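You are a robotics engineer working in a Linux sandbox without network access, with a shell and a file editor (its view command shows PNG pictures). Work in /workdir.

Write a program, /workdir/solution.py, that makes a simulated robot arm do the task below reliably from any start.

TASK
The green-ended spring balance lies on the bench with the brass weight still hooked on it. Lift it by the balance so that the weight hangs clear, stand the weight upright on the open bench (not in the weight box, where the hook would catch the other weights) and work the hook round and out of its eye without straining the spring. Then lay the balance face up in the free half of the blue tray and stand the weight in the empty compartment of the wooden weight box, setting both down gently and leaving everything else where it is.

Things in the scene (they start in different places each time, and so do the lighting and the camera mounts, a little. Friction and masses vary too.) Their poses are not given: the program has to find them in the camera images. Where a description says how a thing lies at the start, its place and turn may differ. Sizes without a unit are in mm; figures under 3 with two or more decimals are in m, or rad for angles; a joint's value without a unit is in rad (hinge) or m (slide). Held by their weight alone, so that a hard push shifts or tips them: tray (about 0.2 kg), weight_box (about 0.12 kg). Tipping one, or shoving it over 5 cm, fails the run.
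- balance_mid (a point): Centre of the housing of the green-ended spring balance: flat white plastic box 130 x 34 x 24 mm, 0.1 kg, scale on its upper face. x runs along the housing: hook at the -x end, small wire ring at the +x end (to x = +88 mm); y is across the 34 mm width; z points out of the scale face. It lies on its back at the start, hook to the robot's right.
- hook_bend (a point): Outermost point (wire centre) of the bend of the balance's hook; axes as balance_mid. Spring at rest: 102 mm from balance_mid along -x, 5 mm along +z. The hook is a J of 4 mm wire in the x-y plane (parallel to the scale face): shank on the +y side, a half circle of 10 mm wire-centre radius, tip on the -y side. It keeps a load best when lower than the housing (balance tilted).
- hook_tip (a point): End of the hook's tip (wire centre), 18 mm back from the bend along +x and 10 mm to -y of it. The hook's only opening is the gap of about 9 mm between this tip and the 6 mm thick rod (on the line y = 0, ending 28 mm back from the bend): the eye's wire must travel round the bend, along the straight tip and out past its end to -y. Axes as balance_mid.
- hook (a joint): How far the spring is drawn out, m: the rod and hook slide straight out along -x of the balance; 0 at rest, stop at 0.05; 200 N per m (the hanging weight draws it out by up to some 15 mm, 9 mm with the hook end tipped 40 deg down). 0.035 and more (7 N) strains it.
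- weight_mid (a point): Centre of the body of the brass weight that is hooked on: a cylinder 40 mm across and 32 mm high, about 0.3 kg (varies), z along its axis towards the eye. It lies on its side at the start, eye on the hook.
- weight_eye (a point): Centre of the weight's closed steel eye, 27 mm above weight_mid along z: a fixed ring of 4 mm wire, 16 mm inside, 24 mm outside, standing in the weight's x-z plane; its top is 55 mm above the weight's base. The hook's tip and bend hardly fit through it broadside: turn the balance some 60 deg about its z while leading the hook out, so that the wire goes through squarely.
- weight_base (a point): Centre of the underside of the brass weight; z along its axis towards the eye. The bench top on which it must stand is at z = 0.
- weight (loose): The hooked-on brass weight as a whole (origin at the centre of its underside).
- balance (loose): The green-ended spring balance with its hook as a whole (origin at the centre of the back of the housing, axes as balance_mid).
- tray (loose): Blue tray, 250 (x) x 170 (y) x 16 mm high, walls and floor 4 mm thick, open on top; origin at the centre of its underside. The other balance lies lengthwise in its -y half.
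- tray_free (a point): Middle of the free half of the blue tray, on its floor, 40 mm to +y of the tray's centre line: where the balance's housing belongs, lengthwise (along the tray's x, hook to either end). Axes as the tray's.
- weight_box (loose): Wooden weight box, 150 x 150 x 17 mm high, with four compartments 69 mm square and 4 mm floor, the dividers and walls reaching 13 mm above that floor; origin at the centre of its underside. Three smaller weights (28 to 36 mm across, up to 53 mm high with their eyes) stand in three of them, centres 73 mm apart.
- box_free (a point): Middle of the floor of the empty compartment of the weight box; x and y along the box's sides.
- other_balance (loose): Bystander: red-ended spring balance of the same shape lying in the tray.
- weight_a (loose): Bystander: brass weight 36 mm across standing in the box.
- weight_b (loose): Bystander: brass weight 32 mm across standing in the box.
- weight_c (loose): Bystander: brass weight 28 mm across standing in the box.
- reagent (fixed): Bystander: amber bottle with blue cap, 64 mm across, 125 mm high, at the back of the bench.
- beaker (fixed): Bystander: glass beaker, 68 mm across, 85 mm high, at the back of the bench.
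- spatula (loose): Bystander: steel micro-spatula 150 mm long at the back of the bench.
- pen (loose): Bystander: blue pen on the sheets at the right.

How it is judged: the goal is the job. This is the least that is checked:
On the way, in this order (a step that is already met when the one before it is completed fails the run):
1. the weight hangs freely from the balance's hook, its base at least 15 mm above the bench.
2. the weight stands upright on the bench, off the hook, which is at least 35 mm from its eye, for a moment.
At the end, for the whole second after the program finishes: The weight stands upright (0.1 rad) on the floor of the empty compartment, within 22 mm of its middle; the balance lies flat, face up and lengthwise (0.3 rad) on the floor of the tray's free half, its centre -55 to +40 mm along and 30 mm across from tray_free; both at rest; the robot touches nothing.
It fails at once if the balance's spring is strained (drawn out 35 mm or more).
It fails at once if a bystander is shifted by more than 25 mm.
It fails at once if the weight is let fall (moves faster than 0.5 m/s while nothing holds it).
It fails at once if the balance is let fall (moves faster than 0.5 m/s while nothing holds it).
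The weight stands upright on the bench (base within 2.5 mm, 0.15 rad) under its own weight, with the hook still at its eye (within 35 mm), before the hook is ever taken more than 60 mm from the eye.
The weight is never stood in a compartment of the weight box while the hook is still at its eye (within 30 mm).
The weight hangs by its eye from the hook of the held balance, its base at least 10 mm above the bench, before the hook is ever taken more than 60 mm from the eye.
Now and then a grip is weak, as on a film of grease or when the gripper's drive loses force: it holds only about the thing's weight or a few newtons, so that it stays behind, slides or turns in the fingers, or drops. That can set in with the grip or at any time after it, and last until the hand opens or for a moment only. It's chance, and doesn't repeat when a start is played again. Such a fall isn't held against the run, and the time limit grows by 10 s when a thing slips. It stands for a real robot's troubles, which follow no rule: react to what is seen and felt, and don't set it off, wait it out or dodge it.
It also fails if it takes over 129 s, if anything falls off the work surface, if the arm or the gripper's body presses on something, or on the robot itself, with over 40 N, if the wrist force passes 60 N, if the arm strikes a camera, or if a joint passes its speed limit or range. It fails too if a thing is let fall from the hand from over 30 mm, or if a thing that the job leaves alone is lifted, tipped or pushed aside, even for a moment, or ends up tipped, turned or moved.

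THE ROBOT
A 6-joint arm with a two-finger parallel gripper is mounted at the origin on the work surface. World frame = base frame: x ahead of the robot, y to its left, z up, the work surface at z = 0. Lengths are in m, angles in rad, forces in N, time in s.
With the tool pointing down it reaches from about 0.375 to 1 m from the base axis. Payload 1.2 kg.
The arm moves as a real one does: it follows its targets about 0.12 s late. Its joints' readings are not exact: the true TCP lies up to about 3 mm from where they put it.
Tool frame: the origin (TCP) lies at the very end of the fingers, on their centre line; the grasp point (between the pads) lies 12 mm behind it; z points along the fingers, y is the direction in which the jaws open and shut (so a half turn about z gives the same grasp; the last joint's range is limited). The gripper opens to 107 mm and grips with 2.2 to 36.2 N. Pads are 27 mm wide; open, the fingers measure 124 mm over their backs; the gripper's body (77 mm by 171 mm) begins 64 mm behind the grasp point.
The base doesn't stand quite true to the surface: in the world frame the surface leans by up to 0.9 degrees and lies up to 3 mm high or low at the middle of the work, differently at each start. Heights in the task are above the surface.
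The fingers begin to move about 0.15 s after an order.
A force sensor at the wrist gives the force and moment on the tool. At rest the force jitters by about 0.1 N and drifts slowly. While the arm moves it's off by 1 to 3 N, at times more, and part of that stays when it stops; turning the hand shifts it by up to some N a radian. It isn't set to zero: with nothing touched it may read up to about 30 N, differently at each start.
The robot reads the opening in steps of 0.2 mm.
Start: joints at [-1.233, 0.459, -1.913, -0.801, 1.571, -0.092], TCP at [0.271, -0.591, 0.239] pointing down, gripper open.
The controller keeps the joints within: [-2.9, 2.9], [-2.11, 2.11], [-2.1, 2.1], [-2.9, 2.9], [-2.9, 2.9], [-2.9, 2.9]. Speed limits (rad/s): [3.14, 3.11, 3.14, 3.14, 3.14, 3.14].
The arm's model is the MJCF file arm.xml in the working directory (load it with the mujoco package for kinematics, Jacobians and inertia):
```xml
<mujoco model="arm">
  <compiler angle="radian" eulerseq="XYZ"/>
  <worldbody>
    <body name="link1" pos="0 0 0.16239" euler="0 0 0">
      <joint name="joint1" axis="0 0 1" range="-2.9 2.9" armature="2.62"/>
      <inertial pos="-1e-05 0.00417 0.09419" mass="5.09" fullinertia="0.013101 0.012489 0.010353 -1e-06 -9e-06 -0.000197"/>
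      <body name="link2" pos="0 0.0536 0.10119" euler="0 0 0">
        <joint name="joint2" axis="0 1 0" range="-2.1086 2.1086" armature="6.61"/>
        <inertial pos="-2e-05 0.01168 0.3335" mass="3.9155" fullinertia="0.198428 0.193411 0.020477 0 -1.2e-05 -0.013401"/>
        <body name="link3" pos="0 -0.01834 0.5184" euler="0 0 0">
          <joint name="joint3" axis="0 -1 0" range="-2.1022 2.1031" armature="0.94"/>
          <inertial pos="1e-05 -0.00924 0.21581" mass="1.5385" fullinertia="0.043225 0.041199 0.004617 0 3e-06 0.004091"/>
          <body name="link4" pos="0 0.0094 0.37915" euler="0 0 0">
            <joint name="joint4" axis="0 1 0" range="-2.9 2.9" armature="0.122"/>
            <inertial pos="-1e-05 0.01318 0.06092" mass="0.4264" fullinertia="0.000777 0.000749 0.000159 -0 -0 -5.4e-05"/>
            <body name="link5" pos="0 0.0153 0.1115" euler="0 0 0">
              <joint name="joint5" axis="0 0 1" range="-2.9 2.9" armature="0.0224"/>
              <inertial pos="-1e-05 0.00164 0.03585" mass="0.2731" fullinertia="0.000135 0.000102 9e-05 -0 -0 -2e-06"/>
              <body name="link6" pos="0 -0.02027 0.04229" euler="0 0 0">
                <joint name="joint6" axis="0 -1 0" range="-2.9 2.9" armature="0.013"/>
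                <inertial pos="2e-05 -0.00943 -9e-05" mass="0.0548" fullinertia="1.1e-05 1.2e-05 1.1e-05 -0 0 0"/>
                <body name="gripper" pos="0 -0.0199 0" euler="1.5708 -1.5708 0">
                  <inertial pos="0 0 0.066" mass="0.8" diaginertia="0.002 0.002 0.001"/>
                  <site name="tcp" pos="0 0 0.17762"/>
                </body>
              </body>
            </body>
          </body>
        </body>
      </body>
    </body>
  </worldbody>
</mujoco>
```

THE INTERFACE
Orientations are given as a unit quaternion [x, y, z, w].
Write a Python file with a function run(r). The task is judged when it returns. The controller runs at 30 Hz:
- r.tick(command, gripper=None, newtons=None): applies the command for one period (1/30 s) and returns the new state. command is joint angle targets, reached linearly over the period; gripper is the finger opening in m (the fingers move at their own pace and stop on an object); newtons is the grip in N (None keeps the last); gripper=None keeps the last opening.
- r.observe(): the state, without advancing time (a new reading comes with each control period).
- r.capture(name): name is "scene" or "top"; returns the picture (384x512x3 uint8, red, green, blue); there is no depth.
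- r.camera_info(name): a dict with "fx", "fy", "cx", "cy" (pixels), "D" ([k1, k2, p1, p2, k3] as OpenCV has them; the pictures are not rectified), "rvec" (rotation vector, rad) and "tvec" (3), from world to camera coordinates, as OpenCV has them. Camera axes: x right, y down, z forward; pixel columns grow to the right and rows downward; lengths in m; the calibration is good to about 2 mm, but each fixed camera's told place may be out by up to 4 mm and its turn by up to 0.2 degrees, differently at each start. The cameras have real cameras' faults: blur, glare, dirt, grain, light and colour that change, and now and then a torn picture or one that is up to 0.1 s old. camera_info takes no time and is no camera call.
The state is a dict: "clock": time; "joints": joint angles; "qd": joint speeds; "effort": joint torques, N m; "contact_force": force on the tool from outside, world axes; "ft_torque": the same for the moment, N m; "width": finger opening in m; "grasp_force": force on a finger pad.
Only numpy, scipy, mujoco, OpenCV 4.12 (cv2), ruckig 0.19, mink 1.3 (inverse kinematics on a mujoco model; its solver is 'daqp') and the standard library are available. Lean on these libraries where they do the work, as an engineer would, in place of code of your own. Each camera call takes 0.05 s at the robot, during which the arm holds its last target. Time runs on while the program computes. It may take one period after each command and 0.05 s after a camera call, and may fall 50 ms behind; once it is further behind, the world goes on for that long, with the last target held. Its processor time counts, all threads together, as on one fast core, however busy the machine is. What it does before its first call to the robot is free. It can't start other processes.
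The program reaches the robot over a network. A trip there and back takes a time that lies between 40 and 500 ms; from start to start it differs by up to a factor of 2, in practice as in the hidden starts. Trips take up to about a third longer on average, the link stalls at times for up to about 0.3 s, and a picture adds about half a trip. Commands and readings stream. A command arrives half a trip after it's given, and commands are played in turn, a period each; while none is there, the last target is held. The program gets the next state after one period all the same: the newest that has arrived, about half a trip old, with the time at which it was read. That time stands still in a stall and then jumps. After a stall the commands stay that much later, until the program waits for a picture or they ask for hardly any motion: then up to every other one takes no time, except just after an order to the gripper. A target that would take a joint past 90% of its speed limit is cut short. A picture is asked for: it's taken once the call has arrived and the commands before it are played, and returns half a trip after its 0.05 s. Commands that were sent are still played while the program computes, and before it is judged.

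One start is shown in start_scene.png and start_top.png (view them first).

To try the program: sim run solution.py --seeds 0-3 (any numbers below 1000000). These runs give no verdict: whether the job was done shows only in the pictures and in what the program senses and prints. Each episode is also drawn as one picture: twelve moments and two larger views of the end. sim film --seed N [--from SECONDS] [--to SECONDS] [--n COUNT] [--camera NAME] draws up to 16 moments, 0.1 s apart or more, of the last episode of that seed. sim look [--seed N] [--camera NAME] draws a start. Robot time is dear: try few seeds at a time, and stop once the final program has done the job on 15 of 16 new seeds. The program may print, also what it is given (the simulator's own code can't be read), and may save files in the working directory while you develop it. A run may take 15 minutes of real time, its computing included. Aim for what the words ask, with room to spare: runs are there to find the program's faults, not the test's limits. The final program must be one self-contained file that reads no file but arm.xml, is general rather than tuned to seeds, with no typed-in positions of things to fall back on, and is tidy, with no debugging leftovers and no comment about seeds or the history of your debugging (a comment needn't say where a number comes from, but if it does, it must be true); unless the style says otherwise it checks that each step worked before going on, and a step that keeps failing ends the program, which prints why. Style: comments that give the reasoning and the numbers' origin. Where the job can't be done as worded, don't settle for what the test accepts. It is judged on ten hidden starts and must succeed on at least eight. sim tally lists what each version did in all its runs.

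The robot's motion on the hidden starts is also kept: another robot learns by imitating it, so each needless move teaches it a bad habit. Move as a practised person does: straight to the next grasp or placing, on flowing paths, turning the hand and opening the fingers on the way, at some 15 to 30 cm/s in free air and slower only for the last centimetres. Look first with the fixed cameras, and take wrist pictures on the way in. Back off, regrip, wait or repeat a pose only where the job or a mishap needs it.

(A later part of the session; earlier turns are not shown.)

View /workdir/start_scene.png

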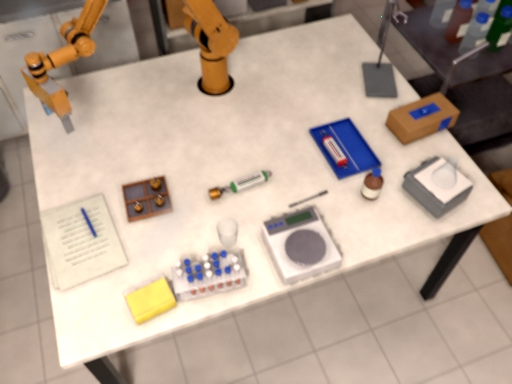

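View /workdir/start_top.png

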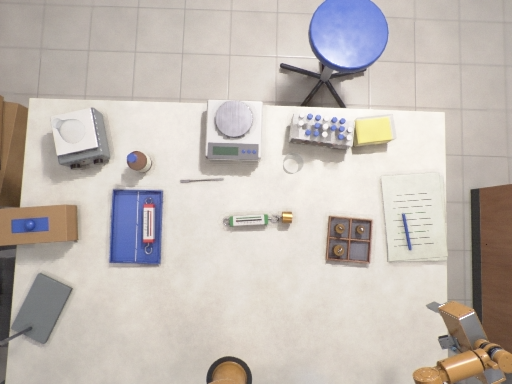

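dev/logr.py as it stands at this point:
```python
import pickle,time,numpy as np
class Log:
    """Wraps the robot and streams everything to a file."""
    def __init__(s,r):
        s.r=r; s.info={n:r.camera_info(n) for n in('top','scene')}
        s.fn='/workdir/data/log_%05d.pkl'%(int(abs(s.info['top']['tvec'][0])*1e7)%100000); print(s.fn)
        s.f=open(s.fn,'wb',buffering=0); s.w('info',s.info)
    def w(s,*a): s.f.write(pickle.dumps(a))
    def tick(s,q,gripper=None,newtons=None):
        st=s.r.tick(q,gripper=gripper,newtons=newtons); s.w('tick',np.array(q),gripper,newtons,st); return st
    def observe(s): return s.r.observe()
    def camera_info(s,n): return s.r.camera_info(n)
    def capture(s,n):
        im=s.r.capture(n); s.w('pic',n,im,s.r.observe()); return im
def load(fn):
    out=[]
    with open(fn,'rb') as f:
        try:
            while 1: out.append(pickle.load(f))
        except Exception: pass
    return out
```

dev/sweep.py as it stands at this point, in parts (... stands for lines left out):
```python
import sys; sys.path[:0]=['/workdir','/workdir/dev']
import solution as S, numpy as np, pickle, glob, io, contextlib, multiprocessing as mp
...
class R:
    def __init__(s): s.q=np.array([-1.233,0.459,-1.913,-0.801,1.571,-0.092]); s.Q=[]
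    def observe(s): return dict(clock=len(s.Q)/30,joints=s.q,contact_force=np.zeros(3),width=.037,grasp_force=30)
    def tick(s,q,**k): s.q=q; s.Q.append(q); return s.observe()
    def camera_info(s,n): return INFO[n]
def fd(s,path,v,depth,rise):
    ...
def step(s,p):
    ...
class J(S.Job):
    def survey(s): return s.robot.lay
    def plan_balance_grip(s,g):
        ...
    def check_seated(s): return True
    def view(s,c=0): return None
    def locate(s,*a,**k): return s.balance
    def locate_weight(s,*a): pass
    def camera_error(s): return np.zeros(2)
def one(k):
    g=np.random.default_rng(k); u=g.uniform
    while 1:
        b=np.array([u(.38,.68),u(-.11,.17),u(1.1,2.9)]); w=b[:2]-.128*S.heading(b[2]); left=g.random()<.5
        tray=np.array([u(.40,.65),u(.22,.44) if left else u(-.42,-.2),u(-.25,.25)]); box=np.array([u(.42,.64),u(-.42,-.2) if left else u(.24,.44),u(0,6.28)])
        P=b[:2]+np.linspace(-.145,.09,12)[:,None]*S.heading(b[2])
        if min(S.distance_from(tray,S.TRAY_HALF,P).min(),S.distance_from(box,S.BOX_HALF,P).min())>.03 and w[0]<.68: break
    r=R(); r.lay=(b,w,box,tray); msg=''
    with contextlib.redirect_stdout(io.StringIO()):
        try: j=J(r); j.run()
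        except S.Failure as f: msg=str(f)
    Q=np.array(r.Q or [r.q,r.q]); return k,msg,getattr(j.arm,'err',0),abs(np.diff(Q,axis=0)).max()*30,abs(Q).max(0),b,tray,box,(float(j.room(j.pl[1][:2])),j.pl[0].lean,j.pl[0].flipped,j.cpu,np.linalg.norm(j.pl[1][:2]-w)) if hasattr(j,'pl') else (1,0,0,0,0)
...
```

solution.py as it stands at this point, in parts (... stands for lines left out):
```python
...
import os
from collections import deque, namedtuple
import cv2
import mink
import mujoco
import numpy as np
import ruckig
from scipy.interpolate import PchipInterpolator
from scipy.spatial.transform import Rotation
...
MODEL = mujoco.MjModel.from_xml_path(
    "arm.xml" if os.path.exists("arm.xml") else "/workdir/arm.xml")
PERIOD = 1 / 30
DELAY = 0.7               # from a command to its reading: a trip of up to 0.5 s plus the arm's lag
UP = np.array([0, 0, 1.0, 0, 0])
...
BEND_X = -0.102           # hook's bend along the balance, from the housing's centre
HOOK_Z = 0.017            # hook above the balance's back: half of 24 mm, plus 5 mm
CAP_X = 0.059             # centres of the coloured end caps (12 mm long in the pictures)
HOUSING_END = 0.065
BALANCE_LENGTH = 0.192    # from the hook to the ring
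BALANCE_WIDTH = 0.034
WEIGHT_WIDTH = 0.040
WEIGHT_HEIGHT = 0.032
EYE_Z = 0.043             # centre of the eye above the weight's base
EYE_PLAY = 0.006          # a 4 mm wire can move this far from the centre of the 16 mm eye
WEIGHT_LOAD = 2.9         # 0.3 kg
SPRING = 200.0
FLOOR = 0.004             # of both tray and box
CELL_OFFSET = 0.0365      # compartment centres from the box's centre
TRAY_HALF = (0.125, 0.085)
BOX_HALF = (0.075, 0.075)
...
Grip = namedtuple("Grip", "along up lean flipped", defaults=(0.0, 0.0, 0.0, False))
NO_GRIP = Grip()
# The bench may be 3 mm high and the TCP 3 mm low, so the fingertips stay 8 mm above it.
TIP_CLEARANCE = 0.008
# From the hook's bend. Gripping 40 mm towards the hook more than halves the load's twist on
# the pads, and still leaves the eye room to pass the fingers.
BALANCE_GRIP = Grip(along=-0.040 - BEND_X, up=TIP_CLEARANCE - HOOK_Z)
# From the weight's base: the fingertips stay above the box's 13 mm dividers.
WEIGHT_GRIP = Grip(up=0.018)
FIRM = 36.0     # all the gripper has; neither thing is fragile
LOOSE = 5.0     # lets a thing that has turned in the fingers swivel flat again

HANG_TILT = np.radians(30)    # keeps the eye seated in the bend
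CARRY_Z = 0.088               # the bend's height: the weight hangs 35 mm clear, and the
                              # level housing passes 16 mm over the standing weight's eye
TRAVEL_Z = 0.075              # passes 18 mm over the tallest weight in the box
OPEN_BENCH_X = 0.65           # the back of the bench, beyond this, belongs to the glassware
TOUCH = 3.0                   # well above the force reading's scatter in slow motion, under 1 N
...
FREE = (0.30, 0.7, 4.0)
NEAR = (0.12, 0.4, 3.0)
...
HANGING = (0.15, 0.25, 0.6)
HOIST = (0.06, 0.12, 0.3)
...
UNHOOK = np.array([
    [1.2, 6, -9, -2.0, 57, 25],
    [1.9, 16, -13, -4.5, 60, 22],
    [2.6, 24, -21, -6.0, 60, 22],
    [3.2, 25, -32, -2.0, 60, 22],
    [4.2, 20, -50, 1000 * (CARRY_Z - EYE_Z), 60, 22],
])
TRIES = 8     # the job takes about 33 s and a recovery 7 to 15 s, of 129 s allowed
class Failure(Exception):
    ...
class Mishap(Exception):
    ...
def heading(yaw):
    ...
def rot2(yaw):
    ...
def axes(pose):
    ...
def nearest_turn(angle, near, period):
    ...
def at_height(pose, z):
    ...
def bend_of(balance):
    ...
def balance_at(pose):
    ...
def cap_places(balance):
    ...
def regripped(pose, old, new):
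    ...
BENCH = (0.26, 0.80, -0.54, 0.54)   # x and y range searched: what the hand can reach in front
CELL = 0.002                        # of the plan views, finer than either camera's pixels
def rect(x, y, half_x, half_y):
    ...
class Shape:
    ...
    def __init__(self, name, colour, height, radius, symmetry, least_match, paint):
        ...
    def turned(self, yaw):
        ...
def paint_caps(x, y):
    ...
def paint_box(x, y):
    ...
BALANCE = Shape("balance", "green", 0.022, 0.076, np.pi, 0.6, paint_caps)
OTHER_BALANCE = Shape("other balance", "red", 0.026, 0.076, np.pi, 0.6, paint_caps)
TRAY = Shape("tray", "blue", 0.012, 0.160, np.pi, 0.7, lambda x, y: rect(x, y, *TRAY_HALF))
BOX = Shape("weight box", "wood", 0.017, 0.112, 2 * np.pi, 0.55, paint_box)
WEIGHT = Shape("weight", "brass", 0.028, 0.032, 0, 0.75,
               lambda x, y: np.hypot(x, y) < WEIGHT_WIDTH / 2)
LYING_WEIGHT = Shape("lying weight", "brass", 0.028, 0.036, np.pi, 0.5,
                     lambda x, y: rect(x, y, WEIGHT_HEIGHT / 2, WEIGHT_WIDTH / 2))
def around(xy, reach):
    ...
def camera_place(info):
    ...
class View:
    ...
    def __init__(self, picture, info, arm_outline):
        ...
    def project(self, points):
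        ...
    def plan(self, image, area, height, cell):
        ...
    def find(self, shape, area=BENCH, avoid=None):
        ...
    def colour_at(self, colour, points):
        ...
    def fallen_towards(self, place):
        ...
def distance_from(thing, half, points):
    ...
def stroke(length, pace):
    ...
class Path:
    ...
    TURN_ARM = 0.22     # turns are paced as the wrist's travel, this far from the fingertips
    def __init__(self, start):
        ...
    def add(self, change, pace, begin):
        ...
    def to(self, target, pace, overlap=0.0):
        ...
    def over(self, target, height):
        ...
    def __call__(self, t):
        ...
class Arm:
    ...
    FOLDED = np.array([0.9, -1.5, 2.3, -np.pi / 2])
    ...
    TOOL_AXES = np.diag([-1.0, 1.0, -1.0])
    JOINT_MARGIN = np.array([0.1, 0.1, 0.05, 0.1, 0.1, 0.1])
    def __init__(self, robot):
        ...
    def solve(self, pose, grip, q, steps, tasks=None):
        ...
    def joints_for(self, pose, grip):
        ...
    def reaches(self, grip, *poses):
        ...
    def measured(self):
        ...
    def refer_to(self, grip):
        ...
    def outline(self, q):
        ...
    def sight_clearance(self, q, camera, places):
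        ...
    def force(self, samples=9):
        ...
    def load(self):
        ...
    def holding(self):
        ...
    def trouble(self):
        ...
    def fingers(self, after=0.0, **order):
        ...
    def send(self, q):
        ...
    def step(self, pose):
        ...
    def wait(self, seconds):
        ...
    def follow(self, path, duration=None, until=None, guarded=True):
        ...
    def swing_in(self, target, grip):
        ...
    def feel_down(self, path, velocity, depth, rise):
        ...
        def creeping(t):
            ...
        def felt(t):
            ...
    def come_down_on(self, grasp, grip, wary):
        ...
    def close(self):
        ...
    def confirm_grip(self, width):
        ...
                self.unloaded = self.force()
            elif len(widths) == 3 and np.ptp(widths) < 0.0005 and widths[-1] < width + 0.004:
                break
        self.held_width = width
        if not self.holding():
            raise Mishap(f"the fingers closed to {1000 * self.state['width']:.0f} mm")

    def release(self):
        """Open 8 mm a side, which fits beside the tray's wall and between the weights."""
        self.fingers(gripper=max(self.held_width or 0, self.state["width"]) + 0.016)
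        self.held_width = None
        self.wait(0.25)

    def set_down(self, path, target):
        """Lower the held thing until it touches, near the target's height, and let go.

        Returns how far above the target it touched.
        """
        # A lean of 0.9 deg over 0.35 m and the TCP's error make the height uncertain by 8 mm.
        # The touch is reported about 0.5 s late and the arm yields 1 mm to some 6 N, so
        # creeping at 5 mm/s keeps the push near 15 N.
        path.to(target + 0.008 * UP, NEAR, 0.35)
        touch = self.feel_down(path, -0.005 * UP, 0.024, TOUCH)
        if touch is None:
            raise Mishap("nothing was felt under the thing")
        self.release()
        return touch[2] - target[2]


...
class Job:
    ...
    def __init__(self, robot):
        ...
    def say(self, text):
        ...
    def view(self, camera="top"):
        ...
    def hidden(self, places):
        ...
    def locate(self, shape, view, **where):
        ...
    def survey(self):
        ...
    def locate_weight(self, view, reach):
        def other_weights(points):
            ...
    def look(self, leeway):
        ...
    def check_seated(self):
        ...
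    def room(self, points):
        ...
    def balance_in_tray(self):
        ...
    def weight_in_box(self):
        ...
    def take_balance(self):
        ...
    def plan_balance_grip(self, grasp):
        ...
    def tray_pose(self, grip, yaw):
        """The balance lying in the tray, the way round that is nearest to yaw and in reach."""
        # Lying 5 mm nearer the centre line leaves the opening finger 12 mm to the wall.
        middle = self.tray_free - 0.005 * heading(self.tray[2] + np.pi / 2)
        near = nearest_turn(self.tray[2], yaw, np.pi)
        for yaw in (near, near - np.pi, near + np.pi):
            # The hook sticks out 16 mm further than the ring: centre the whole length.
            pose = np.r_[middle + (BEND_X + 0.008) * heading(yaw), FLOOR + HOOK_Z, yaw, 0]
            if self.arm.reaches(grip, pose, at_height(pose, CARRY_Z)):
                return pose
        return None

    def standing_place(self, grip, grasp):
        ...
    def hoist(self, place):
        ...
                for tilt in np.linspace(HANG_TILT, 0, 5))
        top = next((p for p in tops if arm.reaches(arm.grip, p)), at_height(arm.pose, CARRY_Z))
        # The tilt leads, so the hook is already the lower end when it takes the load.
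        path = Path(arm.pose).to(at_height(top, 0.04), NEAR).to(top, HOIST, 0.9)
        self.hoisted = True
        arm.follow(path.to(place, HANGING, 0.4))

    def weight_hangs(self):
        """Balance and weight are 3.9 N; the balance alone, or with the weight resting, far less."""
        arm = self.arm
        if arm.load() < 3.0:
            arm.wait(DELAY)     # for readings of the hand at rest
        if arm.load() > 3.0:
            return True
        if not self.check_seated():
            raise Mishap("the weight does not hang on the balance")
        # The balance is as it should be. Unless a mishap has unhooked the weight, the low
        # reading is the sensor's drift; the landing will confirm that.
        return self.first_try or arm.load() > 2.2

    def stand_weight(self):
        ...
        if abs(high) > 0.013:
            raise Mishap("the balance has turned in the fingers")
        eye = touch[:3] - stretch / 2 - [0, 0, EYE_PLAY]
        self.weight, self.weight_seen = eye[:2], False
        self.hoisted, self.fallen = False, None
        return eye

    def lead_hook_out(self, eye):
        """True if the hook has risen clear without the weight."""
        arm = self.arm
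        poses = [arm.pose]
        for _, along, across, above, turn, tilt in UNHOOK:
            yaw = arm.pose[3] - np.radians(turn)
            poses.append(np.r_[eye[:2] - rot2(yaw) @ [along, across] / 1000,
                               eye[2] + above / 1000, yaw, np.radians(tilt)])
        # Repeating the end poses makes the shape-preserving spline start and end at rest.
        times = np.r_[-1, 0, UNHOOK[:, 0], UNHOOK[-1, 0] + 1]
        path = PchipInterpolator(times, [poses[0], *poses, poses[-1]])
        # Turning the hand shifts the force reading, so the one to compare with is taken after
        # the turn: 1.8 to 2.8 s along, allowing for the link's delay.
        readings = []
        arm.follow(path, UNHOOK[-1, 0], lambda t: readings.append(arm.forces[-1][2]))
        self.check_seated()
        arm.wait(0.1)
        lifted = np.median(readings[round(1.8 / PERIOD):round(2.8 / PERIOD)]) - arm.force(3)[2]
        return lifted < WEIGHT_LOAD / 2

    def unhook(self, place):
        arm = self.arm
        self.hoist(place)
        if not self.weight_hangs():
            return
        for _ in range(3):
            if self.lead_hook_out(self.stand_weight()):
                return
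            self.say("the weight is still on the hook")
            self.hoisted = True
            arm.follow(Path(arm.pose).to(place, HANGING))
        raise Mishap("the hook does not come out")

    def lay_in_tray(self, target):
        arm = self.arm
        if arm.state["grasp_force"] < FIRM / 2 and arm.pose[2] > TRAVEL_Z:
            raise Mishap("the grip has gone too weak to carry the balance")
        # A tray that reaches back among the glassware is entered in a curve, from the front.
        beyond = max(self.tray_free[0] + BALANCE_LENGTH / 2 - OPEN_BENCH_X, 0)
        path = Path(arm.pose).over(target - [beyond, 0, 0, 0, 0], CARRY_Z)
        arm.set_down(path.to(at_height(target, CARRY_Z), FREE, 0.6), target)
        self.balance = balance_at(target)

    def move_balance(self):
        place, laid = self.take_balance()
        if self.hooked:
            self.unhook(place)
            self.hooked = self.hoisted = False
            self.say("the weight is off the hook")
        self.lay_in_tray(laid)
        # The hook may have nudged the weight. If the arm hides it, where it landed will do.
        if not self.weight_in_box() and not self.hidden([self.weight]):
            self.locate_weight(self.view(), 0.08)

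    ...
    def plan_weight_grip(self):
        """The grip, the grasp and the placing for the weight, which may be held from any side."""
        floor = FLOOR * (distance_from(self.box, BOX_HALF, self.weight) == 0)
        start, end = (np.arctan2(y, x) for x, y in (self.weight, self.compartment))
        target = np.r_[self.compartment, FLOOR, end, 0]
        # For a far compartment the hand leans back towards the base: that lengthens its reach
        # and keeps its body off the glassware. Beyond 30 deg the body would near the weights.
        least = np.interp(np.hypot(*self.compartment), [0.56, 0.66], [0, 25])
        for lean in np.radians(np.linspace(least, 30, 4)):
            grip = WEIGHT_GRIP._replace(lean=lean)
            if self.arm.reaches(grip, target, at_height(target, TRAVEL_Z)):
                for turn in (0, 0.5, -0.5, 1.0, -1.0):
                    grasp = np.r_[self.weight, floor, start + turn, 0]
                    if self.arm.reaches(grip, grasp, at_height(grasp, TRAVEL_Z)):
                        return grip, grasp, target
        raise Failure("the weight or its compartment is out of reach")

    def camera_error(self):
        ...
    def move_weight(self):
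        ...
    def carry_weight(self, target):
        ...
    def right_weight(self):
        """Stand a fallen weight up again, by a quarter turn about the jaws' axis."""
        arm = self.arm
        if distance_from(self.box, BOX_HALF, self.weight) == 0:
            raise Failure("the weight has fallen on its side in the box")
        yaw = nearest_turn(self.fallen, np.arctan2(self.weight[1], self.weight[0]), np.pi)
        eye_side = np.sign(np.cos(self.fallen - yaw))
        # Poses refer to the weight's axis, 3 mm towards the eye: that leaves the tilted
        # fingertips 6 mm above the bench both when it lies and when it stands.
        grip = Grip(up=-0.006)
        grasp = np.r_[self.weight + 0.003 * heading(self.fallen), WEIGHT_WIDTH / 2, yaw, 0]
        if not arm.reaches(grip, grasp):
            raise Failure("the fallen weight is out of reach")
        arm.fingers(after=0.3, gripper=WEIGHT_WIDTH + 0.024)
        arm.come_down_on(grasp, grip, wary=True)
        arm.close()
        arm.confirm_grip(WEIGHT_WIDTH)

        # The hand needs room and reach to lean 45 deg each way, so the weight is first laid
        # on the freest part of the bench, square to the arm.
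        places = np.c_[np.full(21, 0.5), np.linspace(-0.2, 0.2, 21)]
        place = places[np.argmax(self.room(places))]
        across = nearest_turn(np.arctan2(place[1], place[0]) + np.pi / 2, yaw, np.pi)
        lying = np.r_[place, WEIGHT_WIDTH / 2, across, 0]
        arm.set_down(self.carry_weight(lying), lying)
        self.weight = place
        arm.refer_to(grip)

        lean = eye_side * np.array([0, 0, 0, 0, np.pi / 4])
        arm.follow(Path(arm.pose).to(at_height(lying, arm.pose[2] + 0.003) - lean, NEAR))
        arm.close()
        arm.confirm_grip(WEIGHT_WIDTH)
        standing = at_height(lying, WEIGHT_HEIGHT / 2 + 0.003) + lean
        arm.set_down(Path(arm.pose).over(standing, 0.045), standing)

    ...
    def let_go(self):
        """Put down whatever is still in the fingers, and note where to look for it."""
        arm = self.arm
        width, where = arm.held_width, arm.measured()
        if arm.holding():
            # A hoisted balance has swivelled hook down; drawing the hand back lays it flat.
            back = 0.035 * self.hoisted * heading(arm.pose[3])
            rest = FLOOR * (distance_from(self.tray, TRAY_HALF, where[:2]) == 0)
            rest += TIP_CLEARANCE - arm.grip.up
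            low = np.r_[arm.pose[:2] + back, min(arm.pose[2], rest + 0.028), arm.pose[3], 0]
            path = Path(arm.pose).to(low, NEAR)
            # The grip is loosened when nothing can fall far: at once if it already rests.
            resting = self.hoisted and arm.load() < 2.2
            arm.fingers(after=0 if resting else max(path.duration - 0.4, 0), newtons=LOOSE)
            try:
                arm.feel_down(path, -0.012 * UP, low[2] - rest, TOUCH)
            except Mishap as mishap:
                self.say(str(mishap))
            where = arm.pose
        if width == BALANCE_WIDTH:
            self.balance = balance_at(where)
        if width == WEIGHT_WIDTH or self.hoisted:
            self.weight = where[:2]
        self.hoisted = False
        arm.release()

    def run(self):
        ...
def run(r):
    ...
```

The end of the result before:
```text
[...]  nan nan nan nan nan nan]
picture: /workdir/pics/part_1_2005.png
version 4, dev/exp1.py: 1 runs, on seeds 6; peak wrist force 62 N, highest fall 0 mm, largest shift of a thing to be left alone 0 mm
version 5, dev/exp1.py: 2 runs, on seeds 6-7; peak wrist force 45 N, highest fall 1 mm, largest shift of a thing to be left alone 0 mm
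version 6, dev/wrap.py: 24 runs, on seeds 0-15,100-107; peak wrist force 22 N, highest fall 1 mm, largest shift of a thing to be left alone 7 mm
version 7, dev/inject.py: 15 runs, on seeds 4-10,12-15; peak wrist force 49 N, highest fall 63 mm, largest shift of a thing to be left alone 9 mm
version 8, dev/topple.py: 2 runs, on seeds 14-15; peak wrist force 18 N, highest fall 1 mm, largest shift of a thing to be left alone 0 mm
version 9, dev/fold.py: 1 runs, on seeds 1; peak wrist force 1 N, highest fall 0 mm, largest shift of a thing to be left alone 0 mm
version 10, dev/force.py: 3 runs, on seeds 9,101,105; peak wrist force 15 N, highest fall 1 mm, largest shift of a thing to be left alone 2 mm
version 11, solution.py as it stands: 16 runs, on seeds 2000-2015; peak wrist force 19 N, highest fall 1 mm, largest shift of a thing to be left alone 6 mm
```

```bash
cd /workdir/dev; cat > shift2.py <<'E'
import sys; sys.path[:0]=['/workdir']
import solution as S, glob, numpy as np
from logr import load
np.set_printoptions(precision=1,suppress=True,linewidth=200)
none=(np.array([[0,0,0.]]),np.array([.001]))
for f in sorted(glob.glob('../data/log_*')):
    L=load(f); P=[e[2] for e in L if e[0]=='pic' and e[1]=='top']; a,b=(S.View(p,L[0][1]['top'],none) for p in(P[0],P[-1]))
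    p=a.find(S.TRAY); q=b.find(S.TRAY,S.around(p,.03)); y=S.nearest_turn(p[2],0,np.pi); g=b.find(S.BALANCE)
    print(f[-9:-4],'tray',p[:2]*1e3,'shift',(q[:2]-p[:2])@S.rot2(y)*1e3,round(np.degrees(S.nearest_turn(q[2]-p[2],0,np.pi)),1),'bal in start tray',(g[:2]-p[:2])@S.rot2(y)*1e3)
E
python shift2.py
```

View /workdir/pics/part_1_2005.png

```text
05378 tray [ 466.9 -247.9] shift [ 0.1 -0. ] -0.0 bal in start tray [ 9.7 37.8]
11990 tray [458.3 357.9] shift [-0.2 -0.1] 0.1 bal in start tray [12.6 44. ]
13446 tray [630.9 273.3] shift [0.  0.1] 0.0 bal in start tray [10.5 41.9]
13842 tray [532.1 294.3] shift [ 0.7 -0.4] 0.0 bal in start tray [10.3 38.2]
14182 tray [505.1 415.1] shift [ 0.1 -0.1] -0.0 bal in start tray [10.9 42.1]
14624 tray [488.8 421.6] shift [-0.  -0.4] 0.1 bal in start tray [10.5 44.8]
17415 tray [454.9 272.4] shift [-0.3  0.2] 0.0 bal in start tray [ 3.2 40. ]
31507 tray [551.2 342.5] shift [-0.7 -0.2] 0.0 bal in start tray [ 1.7 40.8]
33934 tray [ 562.5 -366.3] shift [-0.  -0.4] 0.0 bal in start tray [ 8.  41.8]
35628 tray [532.6 260.2] shift [-0.3  1.6] -0.1 bal in start tray [10.9 37.6]
37695 tray [ 446.6 -221.2] shift [-1.1  0.1] -0.1 bal in start tray [ 9.7 36.8]
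43574 tray [ 562.7 -398.4] shift [-0.  -0.2] -0.1 bal in start tray [10.  41.3]
59519 tray [ 447.4 -337.1] shift [-0.1 -0.2] -0.0 bal in start tray [ 9.5 38.8]
62005 tray [493.2 317.3] shift [-0.2  0.7] -0.1 bal in start tray [ 3.7 38.1]
63934 tray [430.9 394.3] shift [ 0.3 -0.2] 0.1 bal in start tray [ 5.3 34.3]
64090 tray [ 547.4 -345.9] shift [-0.   0.6] -0.2 bal in start tray [ 1.4 50.4]
70396 tray [511.1 413.3] shift [-0.  -0.2] -0.0 bal in start tray [ 5.2 43. ]
72758 tray [ 415.7 -295.8] shift [-0.  -0.1] 0.1 bal in start tray [ 0. 48.]
85515 tray [581.5 261. ] shift [-0.   0.1] 0.0 bal in start tray [14.5 32.2]
86384 tray [451.7 352.4] shift [ 0.  -0.1] -0.0 bal in start tray [11.1 46.6]
91252 tray [ 447.5 -286. ] shift [-0.1 -0.1] 0.0 bal in start tray [10.3 38.9]
91558 tray [ 621.6 -308.1] shift [ 0.4 -0. ] 0.1 bal in start tray [16.4 35.8]
97094 tray [476.7 389.5] shift [-0.1  0.1] 0.0 bal in start tray [13.2 33.5]
98728 tray [ 565.1 -352.4] shift [-0.6  5.5] -1.3 bal in start tray [ 1.  46.3]
```

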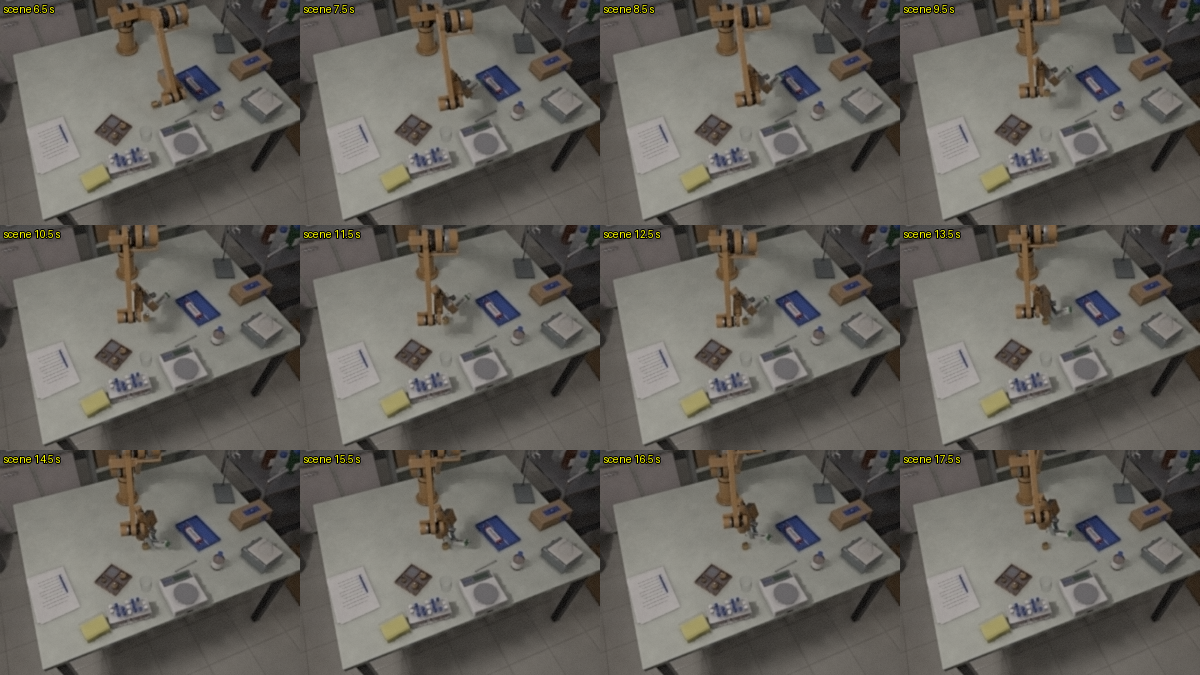

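```bash
cd /workdir; for s in $(seq 2000 2015); do sim film --seed $s --from 0 --to 60 --n 2 --camera top; done > /tmp/f.txt; python - <<'E'
import cv2,numpy as np
o=[]
for l in open('/tmp/f.txt'):
    if 'png' not in l: print(l); continue
    f=l.split()[-1]; im=cv2.imread(f).astype(float); h,w=im.shape[:2]
    if not o: print(im.shape)
    W=w//2 if w/h<3 else w//4
    a,b=im[:,:W],im[:,W:2*W]; d=np.clip(128+2*(b/np.median(b)-a/np.median(a))*128,0,255).astype(np.uint8); d=cv2.resize(d,(600,450))[130:380,50:510].copy(); cv2.putText(d,f[-8:-4],(4,16),0,.6,(0,0,255),2); o.append(d)
cv2.imwrite('/workdir/pics/a.png',np.vstack([np.hstack(o[i:i+4]) for i in range(0,16,4)]))
E
```

View /workdir/pics/a.png

```text
(450, 1200, 3)
```

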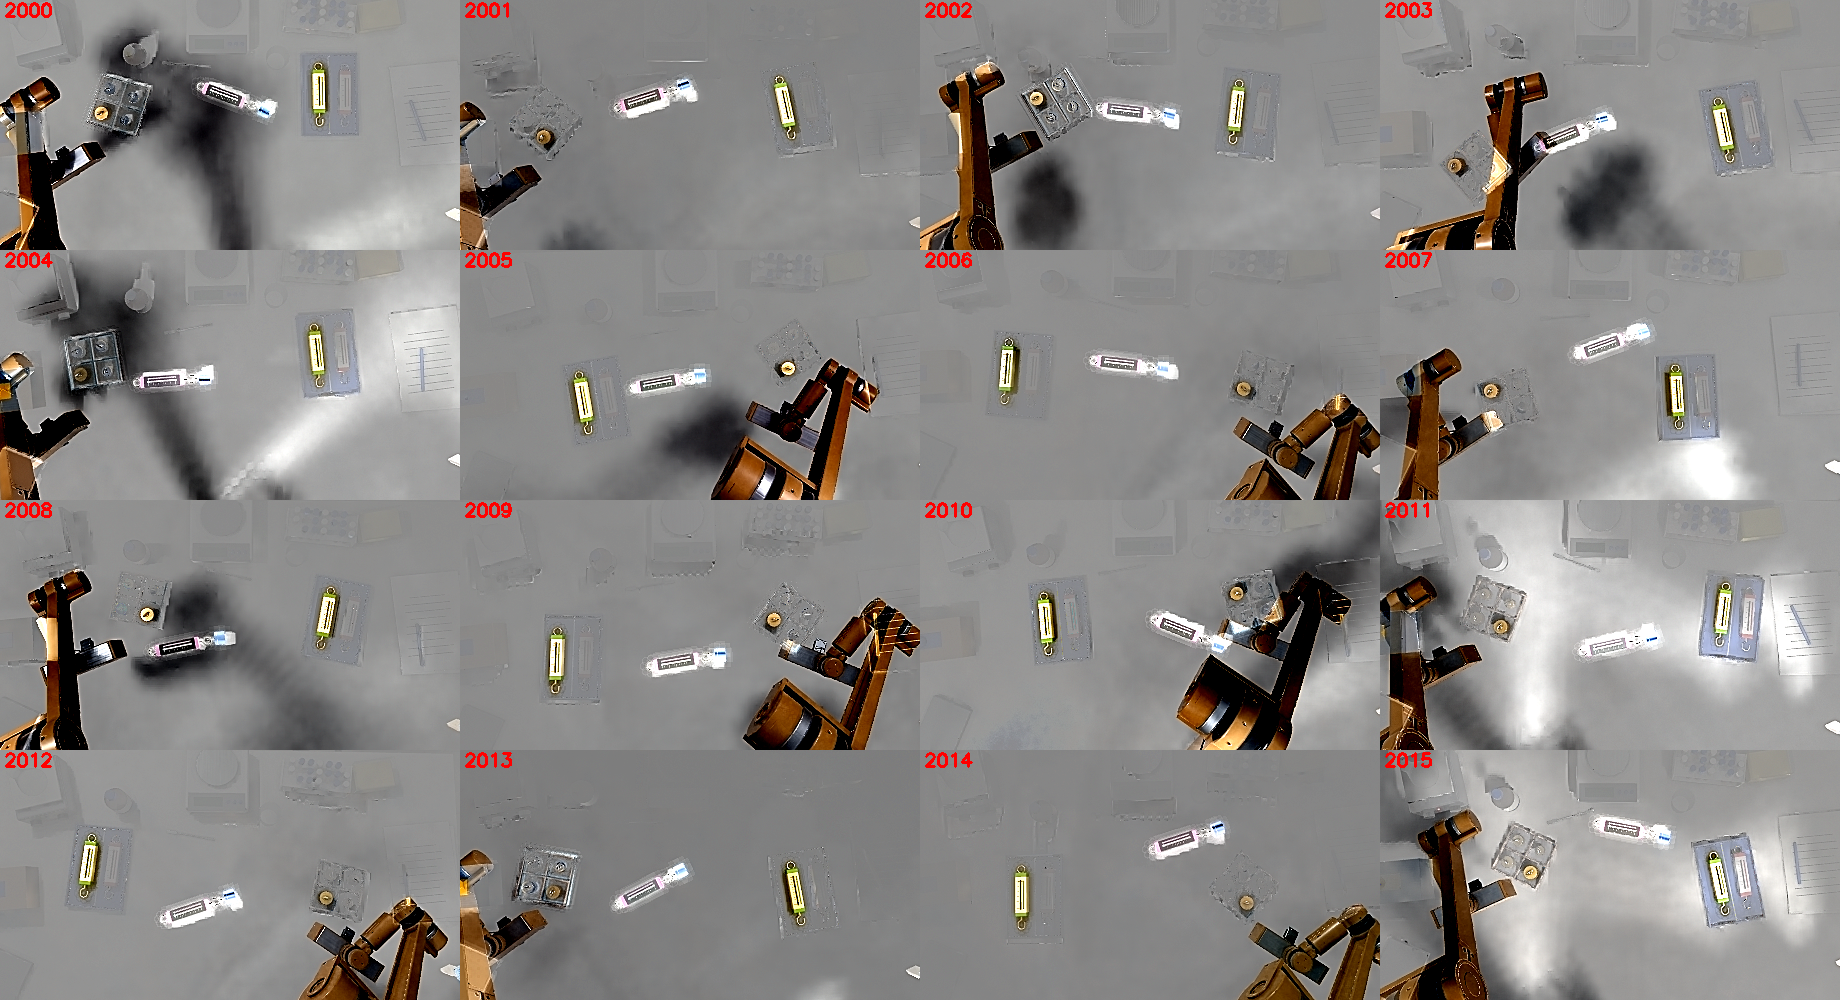

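```bash
cd /workdir; python - <<'E'
s=open('dev/sol_dev.py').read()
def rep(a,b,n=1):
    global s
    assert s.count(a)==n,(a,s.count(a))
    s=s.replace(a,b)
rep('''    def release(self):
        """Open 8 mm a side, which fits beside the tray's wall and between the weights."""
        self.fingers(gripper=max(self.held_width or 0, self.state["width"]) + 0.016)
''','''    def release(self, gap):
        """Open the fingers by a gap on each side."""
        self.fingers(gripper=max(self.held_width or 0, self.state["width"]) + 2 * gap)
''')
rep("    def set_down(self, path, target):","    def set_down(self, path, target, gap=0.0025):")
rep('''        Returns how far above the target it touched.
''','''        Returns how far above the target it touched. The fingers open only a little, because
        the box or the tray would slide away if they met a wall.
''')
rep('''        self.release()
        return touch''','''        # Take the push off first, or the hand would spring down as it opens.
        self.follow(Path(self.pose).to(at_height(self.pose, touch[2]), NEAR), guarded=False)
        self.release(gap)
        return touch''')
rep("        arm.release()\n","        arm.release(0.008)\n")
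rep("arm.set_down(self.carry_weight(lying), lying)","arm.set_down(self.carry_weight(lying), lying, gap=0.008)")
rep("at_height(lying, arm.pose[2] + 0.003) - lean","at_height(lying, arm.pose[2] + 0.001) - lean")
rep('''# From the weight's base: the fingertips stay above the box's 13 mm dividers.
WEIGHT_GRIP = Grip(up=0.018)''','''# From the weight's base: 6 mm above the box's dividers, and 13 mm below the weight's top.
WEIGHT_GRIP = Grip(up=0.019)''')
rep('''            grip = WEIGHT_GRIP._replace(lean=lean)
''','''            # Leaning dips a corner of the pads towards the dividers, so the grip moves up.
            grip = Grip(up=WEIGHT_GRIP.up + 0.006 * lean, lean=lean)
''')
rep("leaves the opening finger 12 mm to the wall.","leaves the opened finger 18 mm to the wall.")
open('dev/sol_dev.py','w').write(s)
open('solution.py','w').write(''.join(l for l in s.splitlines(True) if '# DEV' not in l))
E
awk 'length>100' solution.py; sim run solution.py --seeds 2000,2002,2004,2013 | grep -v -e "^  printed" -e drawn; sim tally | tail -1
```

```text
seed 2000: ran (34.59 s, 0.47 s of it while the program computed)
  peaks (forces smoothed over 0.04 s; joint_speed as a share of its limit): {'wrist_N': 17.15, 'joint_speed': 0.46}
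     16.9 s: the weight is off the hook
     32.5 s: done: the balance is in the tray and the weight in the box
seed 2002: ran (34.23 s, 0.45 s of it while the program computed)
  peaks (forces smoothed over 0.04 s; joint_speed as a share of its limit): {'wrist_N': 14.21, 'joint_speed': 0.44}
     16.9 s: the weight is off the hook
     32.1 s: done: the balance is in the tray and the weight in the box
seed 2004: ran (35.59 s, 0.47 s of it while the program computed)
  peaks (forces smoothed over 0.04 s; joint_speed as a share of its limit): {'wrist_N': 11.69, 'joint_speed': 0.43}
     17.0 s: the weight is off the hook
     33.7 s: done: the balance is in the tray and the weight in the box
seed 2013: ran (35.58 s, 0.46 s of it while the program computed)
  peaks (forces smoothed over 0.04 s; joint_speed as a share of its limit): {'wrist_N': 16.47, 'joint_speed': 0.43}
     17.2 s: the weight is off the hook
     33.4 s: done: the balance is in the tray and the weight in the box
4 run
version 12, solution.py as it stands: 4 runs, on seeds 2000,2002,2004,2013; peak wrist force 17 N, highest fall 1 mm, largest shift of a thing to be left alone 0 mm
```

```bash
cd /workdir; for r in 3000-3007 3008-3015; do sim run solution.py --seeds $r | grep -v -e "^  printed" -e drawn -e "off the hook" -e peaks; done; sim tally | tail -1
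for s in $(seq 3000 3015); do sim film --seed $s --from 0 --to 130 --n 2 --camera top; done > /tmp/f.txt; python - <<'E'
import cv2,numpy as np
o=[];e=[]
for l in open('/tmp/f.txt'):
    f=l.split()[-1]; im=cv2.imread(f).astype(float); a,b=im[:,:600],im[:,600:]
    d=np.clip(128+2*(b/np.median(b)-a/np.median(a))*128,0,255).astype(np.uint8)
    for L,x in((o,d),(e,b.astype(np.uint8))):
        x=x[140:370,50:510].copy(); cv2.putText(x,f[-8:-4],(4,16),0,.6,(0,0,255),2); L.append(x)
for n,L in(('a',e),('b',o)): cv2.imwrite(f'/workdir/pics/{n}.png',np.vstack([np.hstack(L[i:i+4]) for i in range(0,16,4)]))
E
```

View /workdir/pics/a.png

View /workdir/pics/b.png

```text
seed 3000: ran (34.21 s, 0.52 s of it while the program computed)
     32.4 s: done: the balance is in the tray and the weight in the box
seed 3001: ran (33.32 s, 0.52 s of it while the program computed)
     31.5 s: done: the balance is in the tray and the weight in the box
seed 3002: ran (34.71 s, 0.49 s of it while the program computed)
     32.8 s: done: the balance is in the tray and the weight in the box
seed 3003: ran (33.6 s, 0.51 s of it while the program computed)
     31.7 s: done: the balance is in the tray and the weight in the box
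seed 3004: ran (32.13 s, 0.46 s of it while the program computed)
     30.2 s: done: the balance is in the tray and the weight in the box
seed 3005: ran (36.79 s, 0.45 s of it while the program computed)
     34.6 s: done: the balance is in the tray and the weight in the box
seed 3006: ran (34.35 s, 0.44 s of it while the program computed)
     32.3 s: done: the balance is in the tray and the weight in the box
seed 3007: ran (34.78 s, 0.47 s of it while the program computed)
     32.7 s: done: the balance is in the tray and the weight in the box
8 run
seed 3008: ran (34.77 s, 0.5 s of it while the program computed)
     33.0 s: done: the balance is in the tray and the weight in the box
seed 3009: ran (36.25 s, 0.47 s of it while the program computed)
     34.2 s: done: the balance is in the tray and the weight in the box
seed 3010: ran (32.21 s, 0.48 s of it while the program computed)
     30.4 s: done: the balance is in the tray and the weight in the box
seed 3011: ran (37.07 s, 0.48 s of it while the program computed)
     35.0 s: done: the balance is in the tray and the weight in the box
seed 3012: ran (33.22 s, 0.47 s of it while the program computed)
     31.4 s: done: the balance is in the tray and the weight in the box
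seed 3013: ran (33.66 s, 0.46 s of it while the program computed)
     31.6 s: done: the balance is in the tray and the weight in the box
seed 3014: ran (30.86 s, 0.47 s of it while the program computed)
     29.1 s: done: the balance is in the tray and the weight in the box
seed 3015: ran (32.18 s, 0.49 s of it while the program computed)
     30.4 s: done: the balance is in the tray and the weight in the box
8 run
version 12, solution.py as it stands: 20 runs, on seeds 2000,2002,2004,2013,3000-3015; peak wrist force 20 N, highest fall 1 mm, largest shift of a thing to be left alone 0 mm
```

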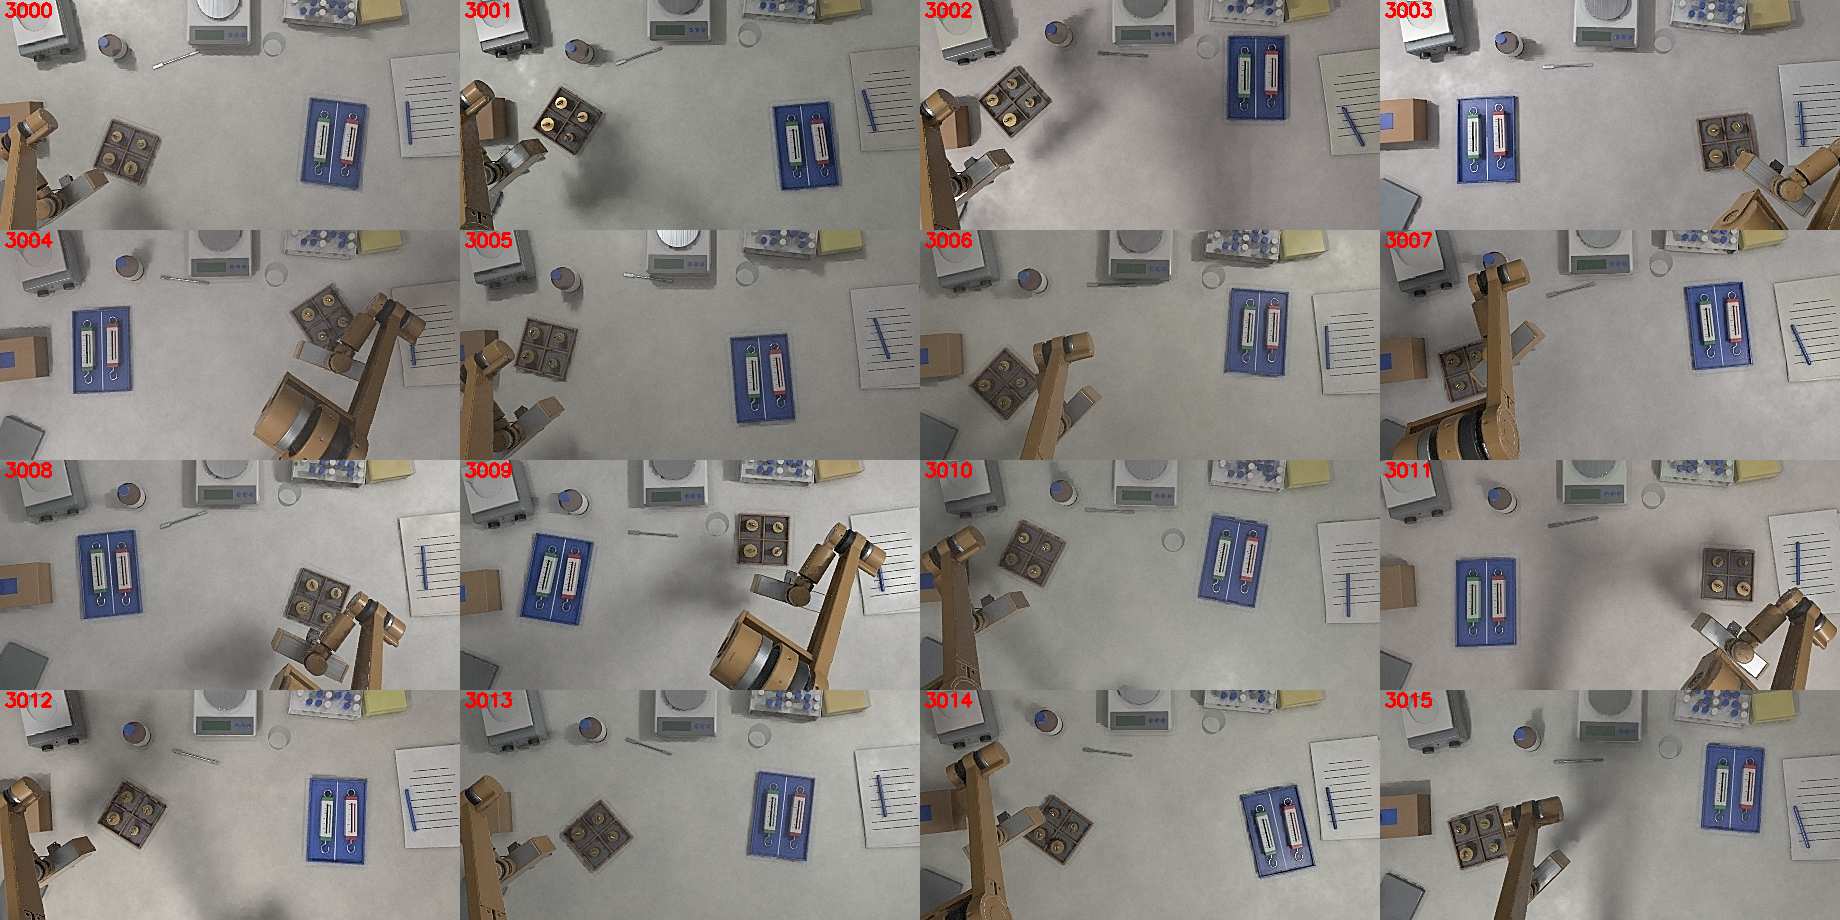

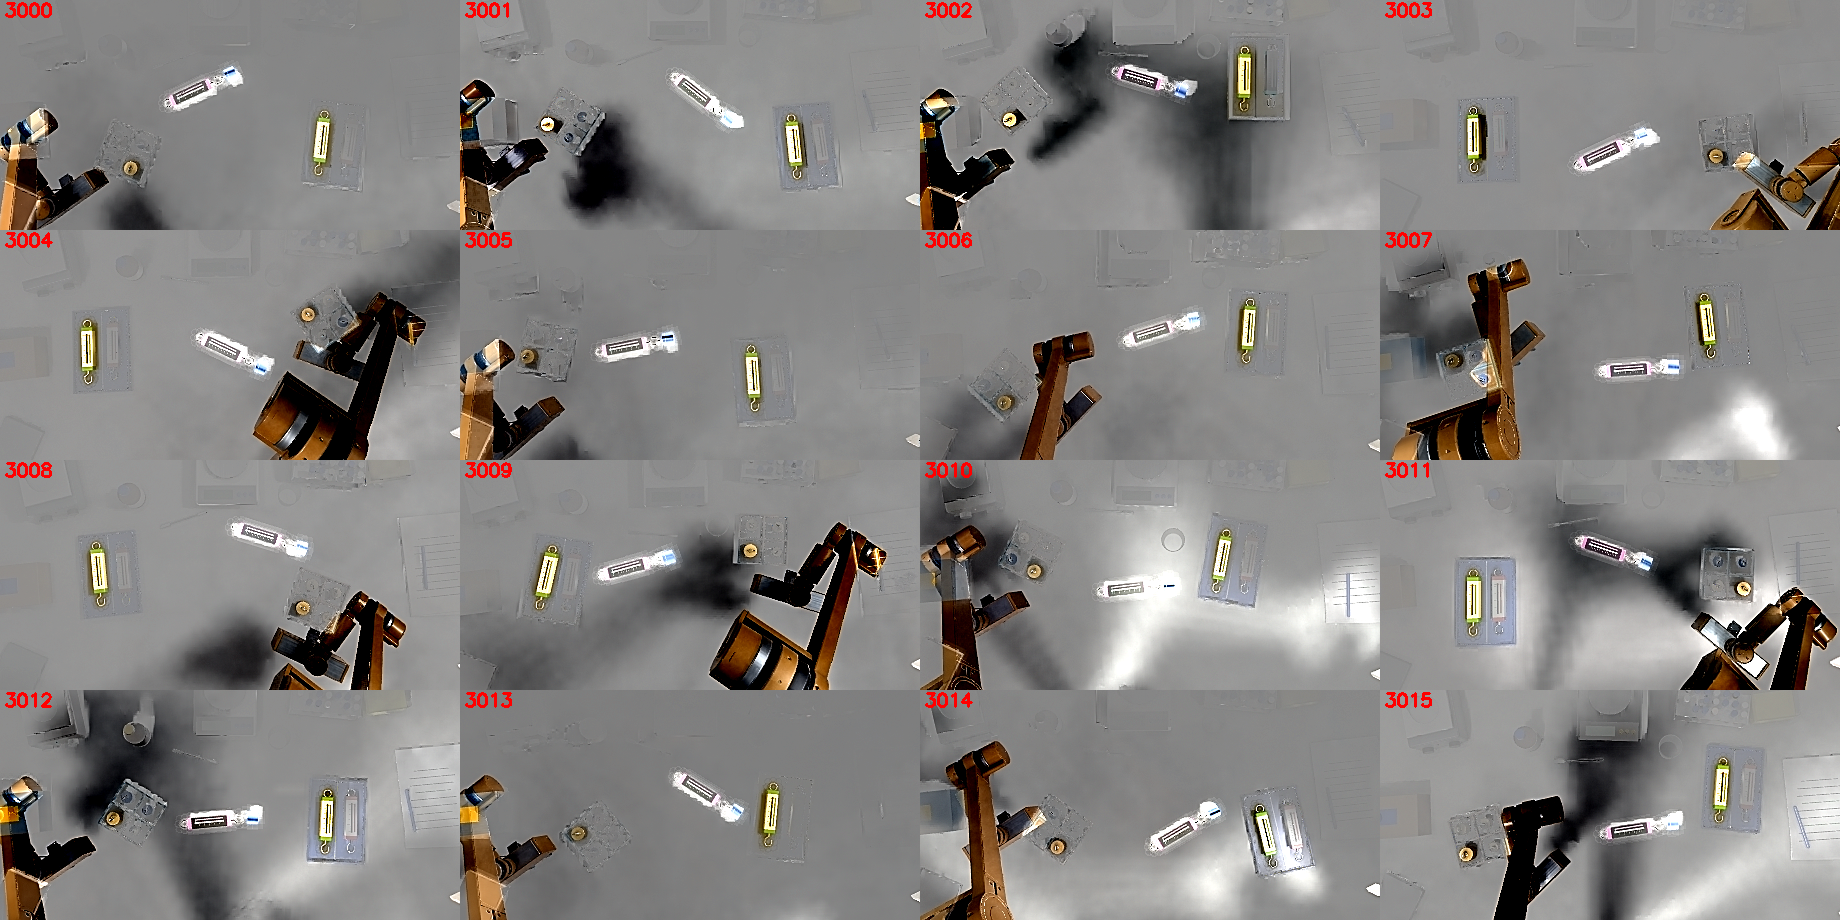

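```bash
cd /workdir; cat > dev/dry.py <<'E'
src=open('/workdir/dev/sweep.py').read().split('def one(k)')[0]; exec(src)
for where in('weight_hangs','lead_hook_out','lay_in_tray','carry_weight','fallen'):
  for yaw in(1.5,2.75):
    b=np.array([.5,0,yaw]); r=R(); r.lay=(b,b[:2]-.128*S.heading(yaw),np.array([.5,-.33,.4]),np.array([.5,.33,.1])); j=J(r); n=[0]
    def lw(*a):
        if j.hooked: j.weight=S.bend_of(j.balance)
        j.fallen=None
        if where=='fallen' and not n[0]: n[0]=1; j.fallen=2.0
    j.locate_weight=lw
    if where!='fallen':
        real=getattr(j,where)
        def once(*a):
            if not n[0]: n[0]=1; raise S.Mishap('test '+where)
            return real(*a)
        setattr(j,where,once)
    o=io.StringIO()
    with contextlib.redirect_stdout(o): j.run()
    print(where,yaw,n,o.getvalue().splitlines()[-1][:14],'ik err %.4f'%j.arm.err,'qd %.2f'%(abs(np.diff(r.Q,axis=0)).max()*30))
E
python dev/dry.py; grep -n -i -E "seed|DEV|debug" solution.py; wc -l solution.py; sim tally | tail -1
```

```text
weight_hangs 1.5 [1]  32.9 s: done: ik err 0.0000 qd 1.50
weight_hangs 2.75 [1]  32.9 s: done: ik err 0.0000 qd 1.41
lead_hook_out 1.5 [1]  34.7 s: done: ik err 0.0000 qd 1.50
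lead_hook_out 2.75 [1]  34.7 s: done: ik err 0.0000 qd 1.41
lay_in_tray 1.5 [1]  32.0 s: done: ik err 0.0000 qd 1.50
lay_in_tray 2.75 [1]  34.7 s: done: ik err 0.0000 qd 1.66
carry_weight 1.5 [1]  28.9 s: done: ik err 0.0000 qd 1.50
carry_weight 2.75 [1]  29.0 s: done: ik err 0.0000 qd 1.41
fallen 1.5 [1]  37.6 s: done: ik err 0.0000 qd 1.50
fallen 2.75 [1]  37.4 s: done: ik err 0.0000 qd 1.41
1065 solution.py
version 12, solution.py as it stands: 20 runs, on seeds 2000,2002,2004,2013,3000-3015; peak wrist force 20 N, highest fall 1 mm, largest shift of a thing to be left alone 0 mm
```

```bash
cd /workdir && python -c "import ast;ast.parse(open('solution.py').read());print('parses')" && wc -l solution.py && sim tally | tail -25
```

```text
parses
1065 solution.py
version 1, dev/cap.py: 8 runs, on seeds 0-7; peak wrist force 0 N, highest fall 0 mm, largest shift of a thing to be left alone 0 mm
version 2, dev/exp1.py: 1 runs, on seeds 1; peak wrist force 60 N, highest fall 1 mm, largest shift of a thing to be left alone 0 mm
version 3, dev/exp1.py: 2 runs, on seeds 6-7; peak wrist force 62 N, highest fall 0 mm, largest shift of a thing to be left alone 0 mm
version 4, dev/exp1.py: 1 runs, on seeds 6; peak wrist force 62 N, highest fall 0 mm, largest shift of a thing to be left alone 0 mm
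version 5, dev/exp1.py: 2 runs, on seeds 6-7; peak wrist force 45 N, highest fall 1 mm, largest shift of a thing to be left alone 0 mm
version 6, dev/wrap.py: 24 runs, on seeds 0-15,100-107; peak wrist force 22 N, highest fall 1 mm, largest shift of a thing to be left alone 7 mm
version 7, dev/inject.py: 15 runs, on seeds 4-10,12-15; peak wrist force 49 N, highest fall 63 mm, largest shift of a thing to be left alone 9 mm
version 8, dev/topple.py: 2 runs, on seeds 14-15; peak wrist force 18 N, highest fall 1 mm, largest shift of a thing to be left alone 0 mm
version 9, dev/fold.py: 1 runs, on seeds 1; peak wrist force 1 N, highest fall 0 mm, largest shift of a thing to be left alone 0 mm
version 10, dev/force.py: 3 runs, on seeds 9,101,105; peak wrist force 15 N, highest fall 1 mm, largest shift of a thing to be left alone 2 mm
version 11, solution.py: 16 runs, on seeds 2000-2015; peak wrist force 19 N, highest fall 1 mm, largest shift of a thing to be left alone 6 mm
version 12, solution.py as it stands: 20 runs, on seeds 2000,2002,2004,2013,3000-3015; peak wrist force 20 N, highest fall 1 mm, largest shift of a thing to be left alone 0 mm
```

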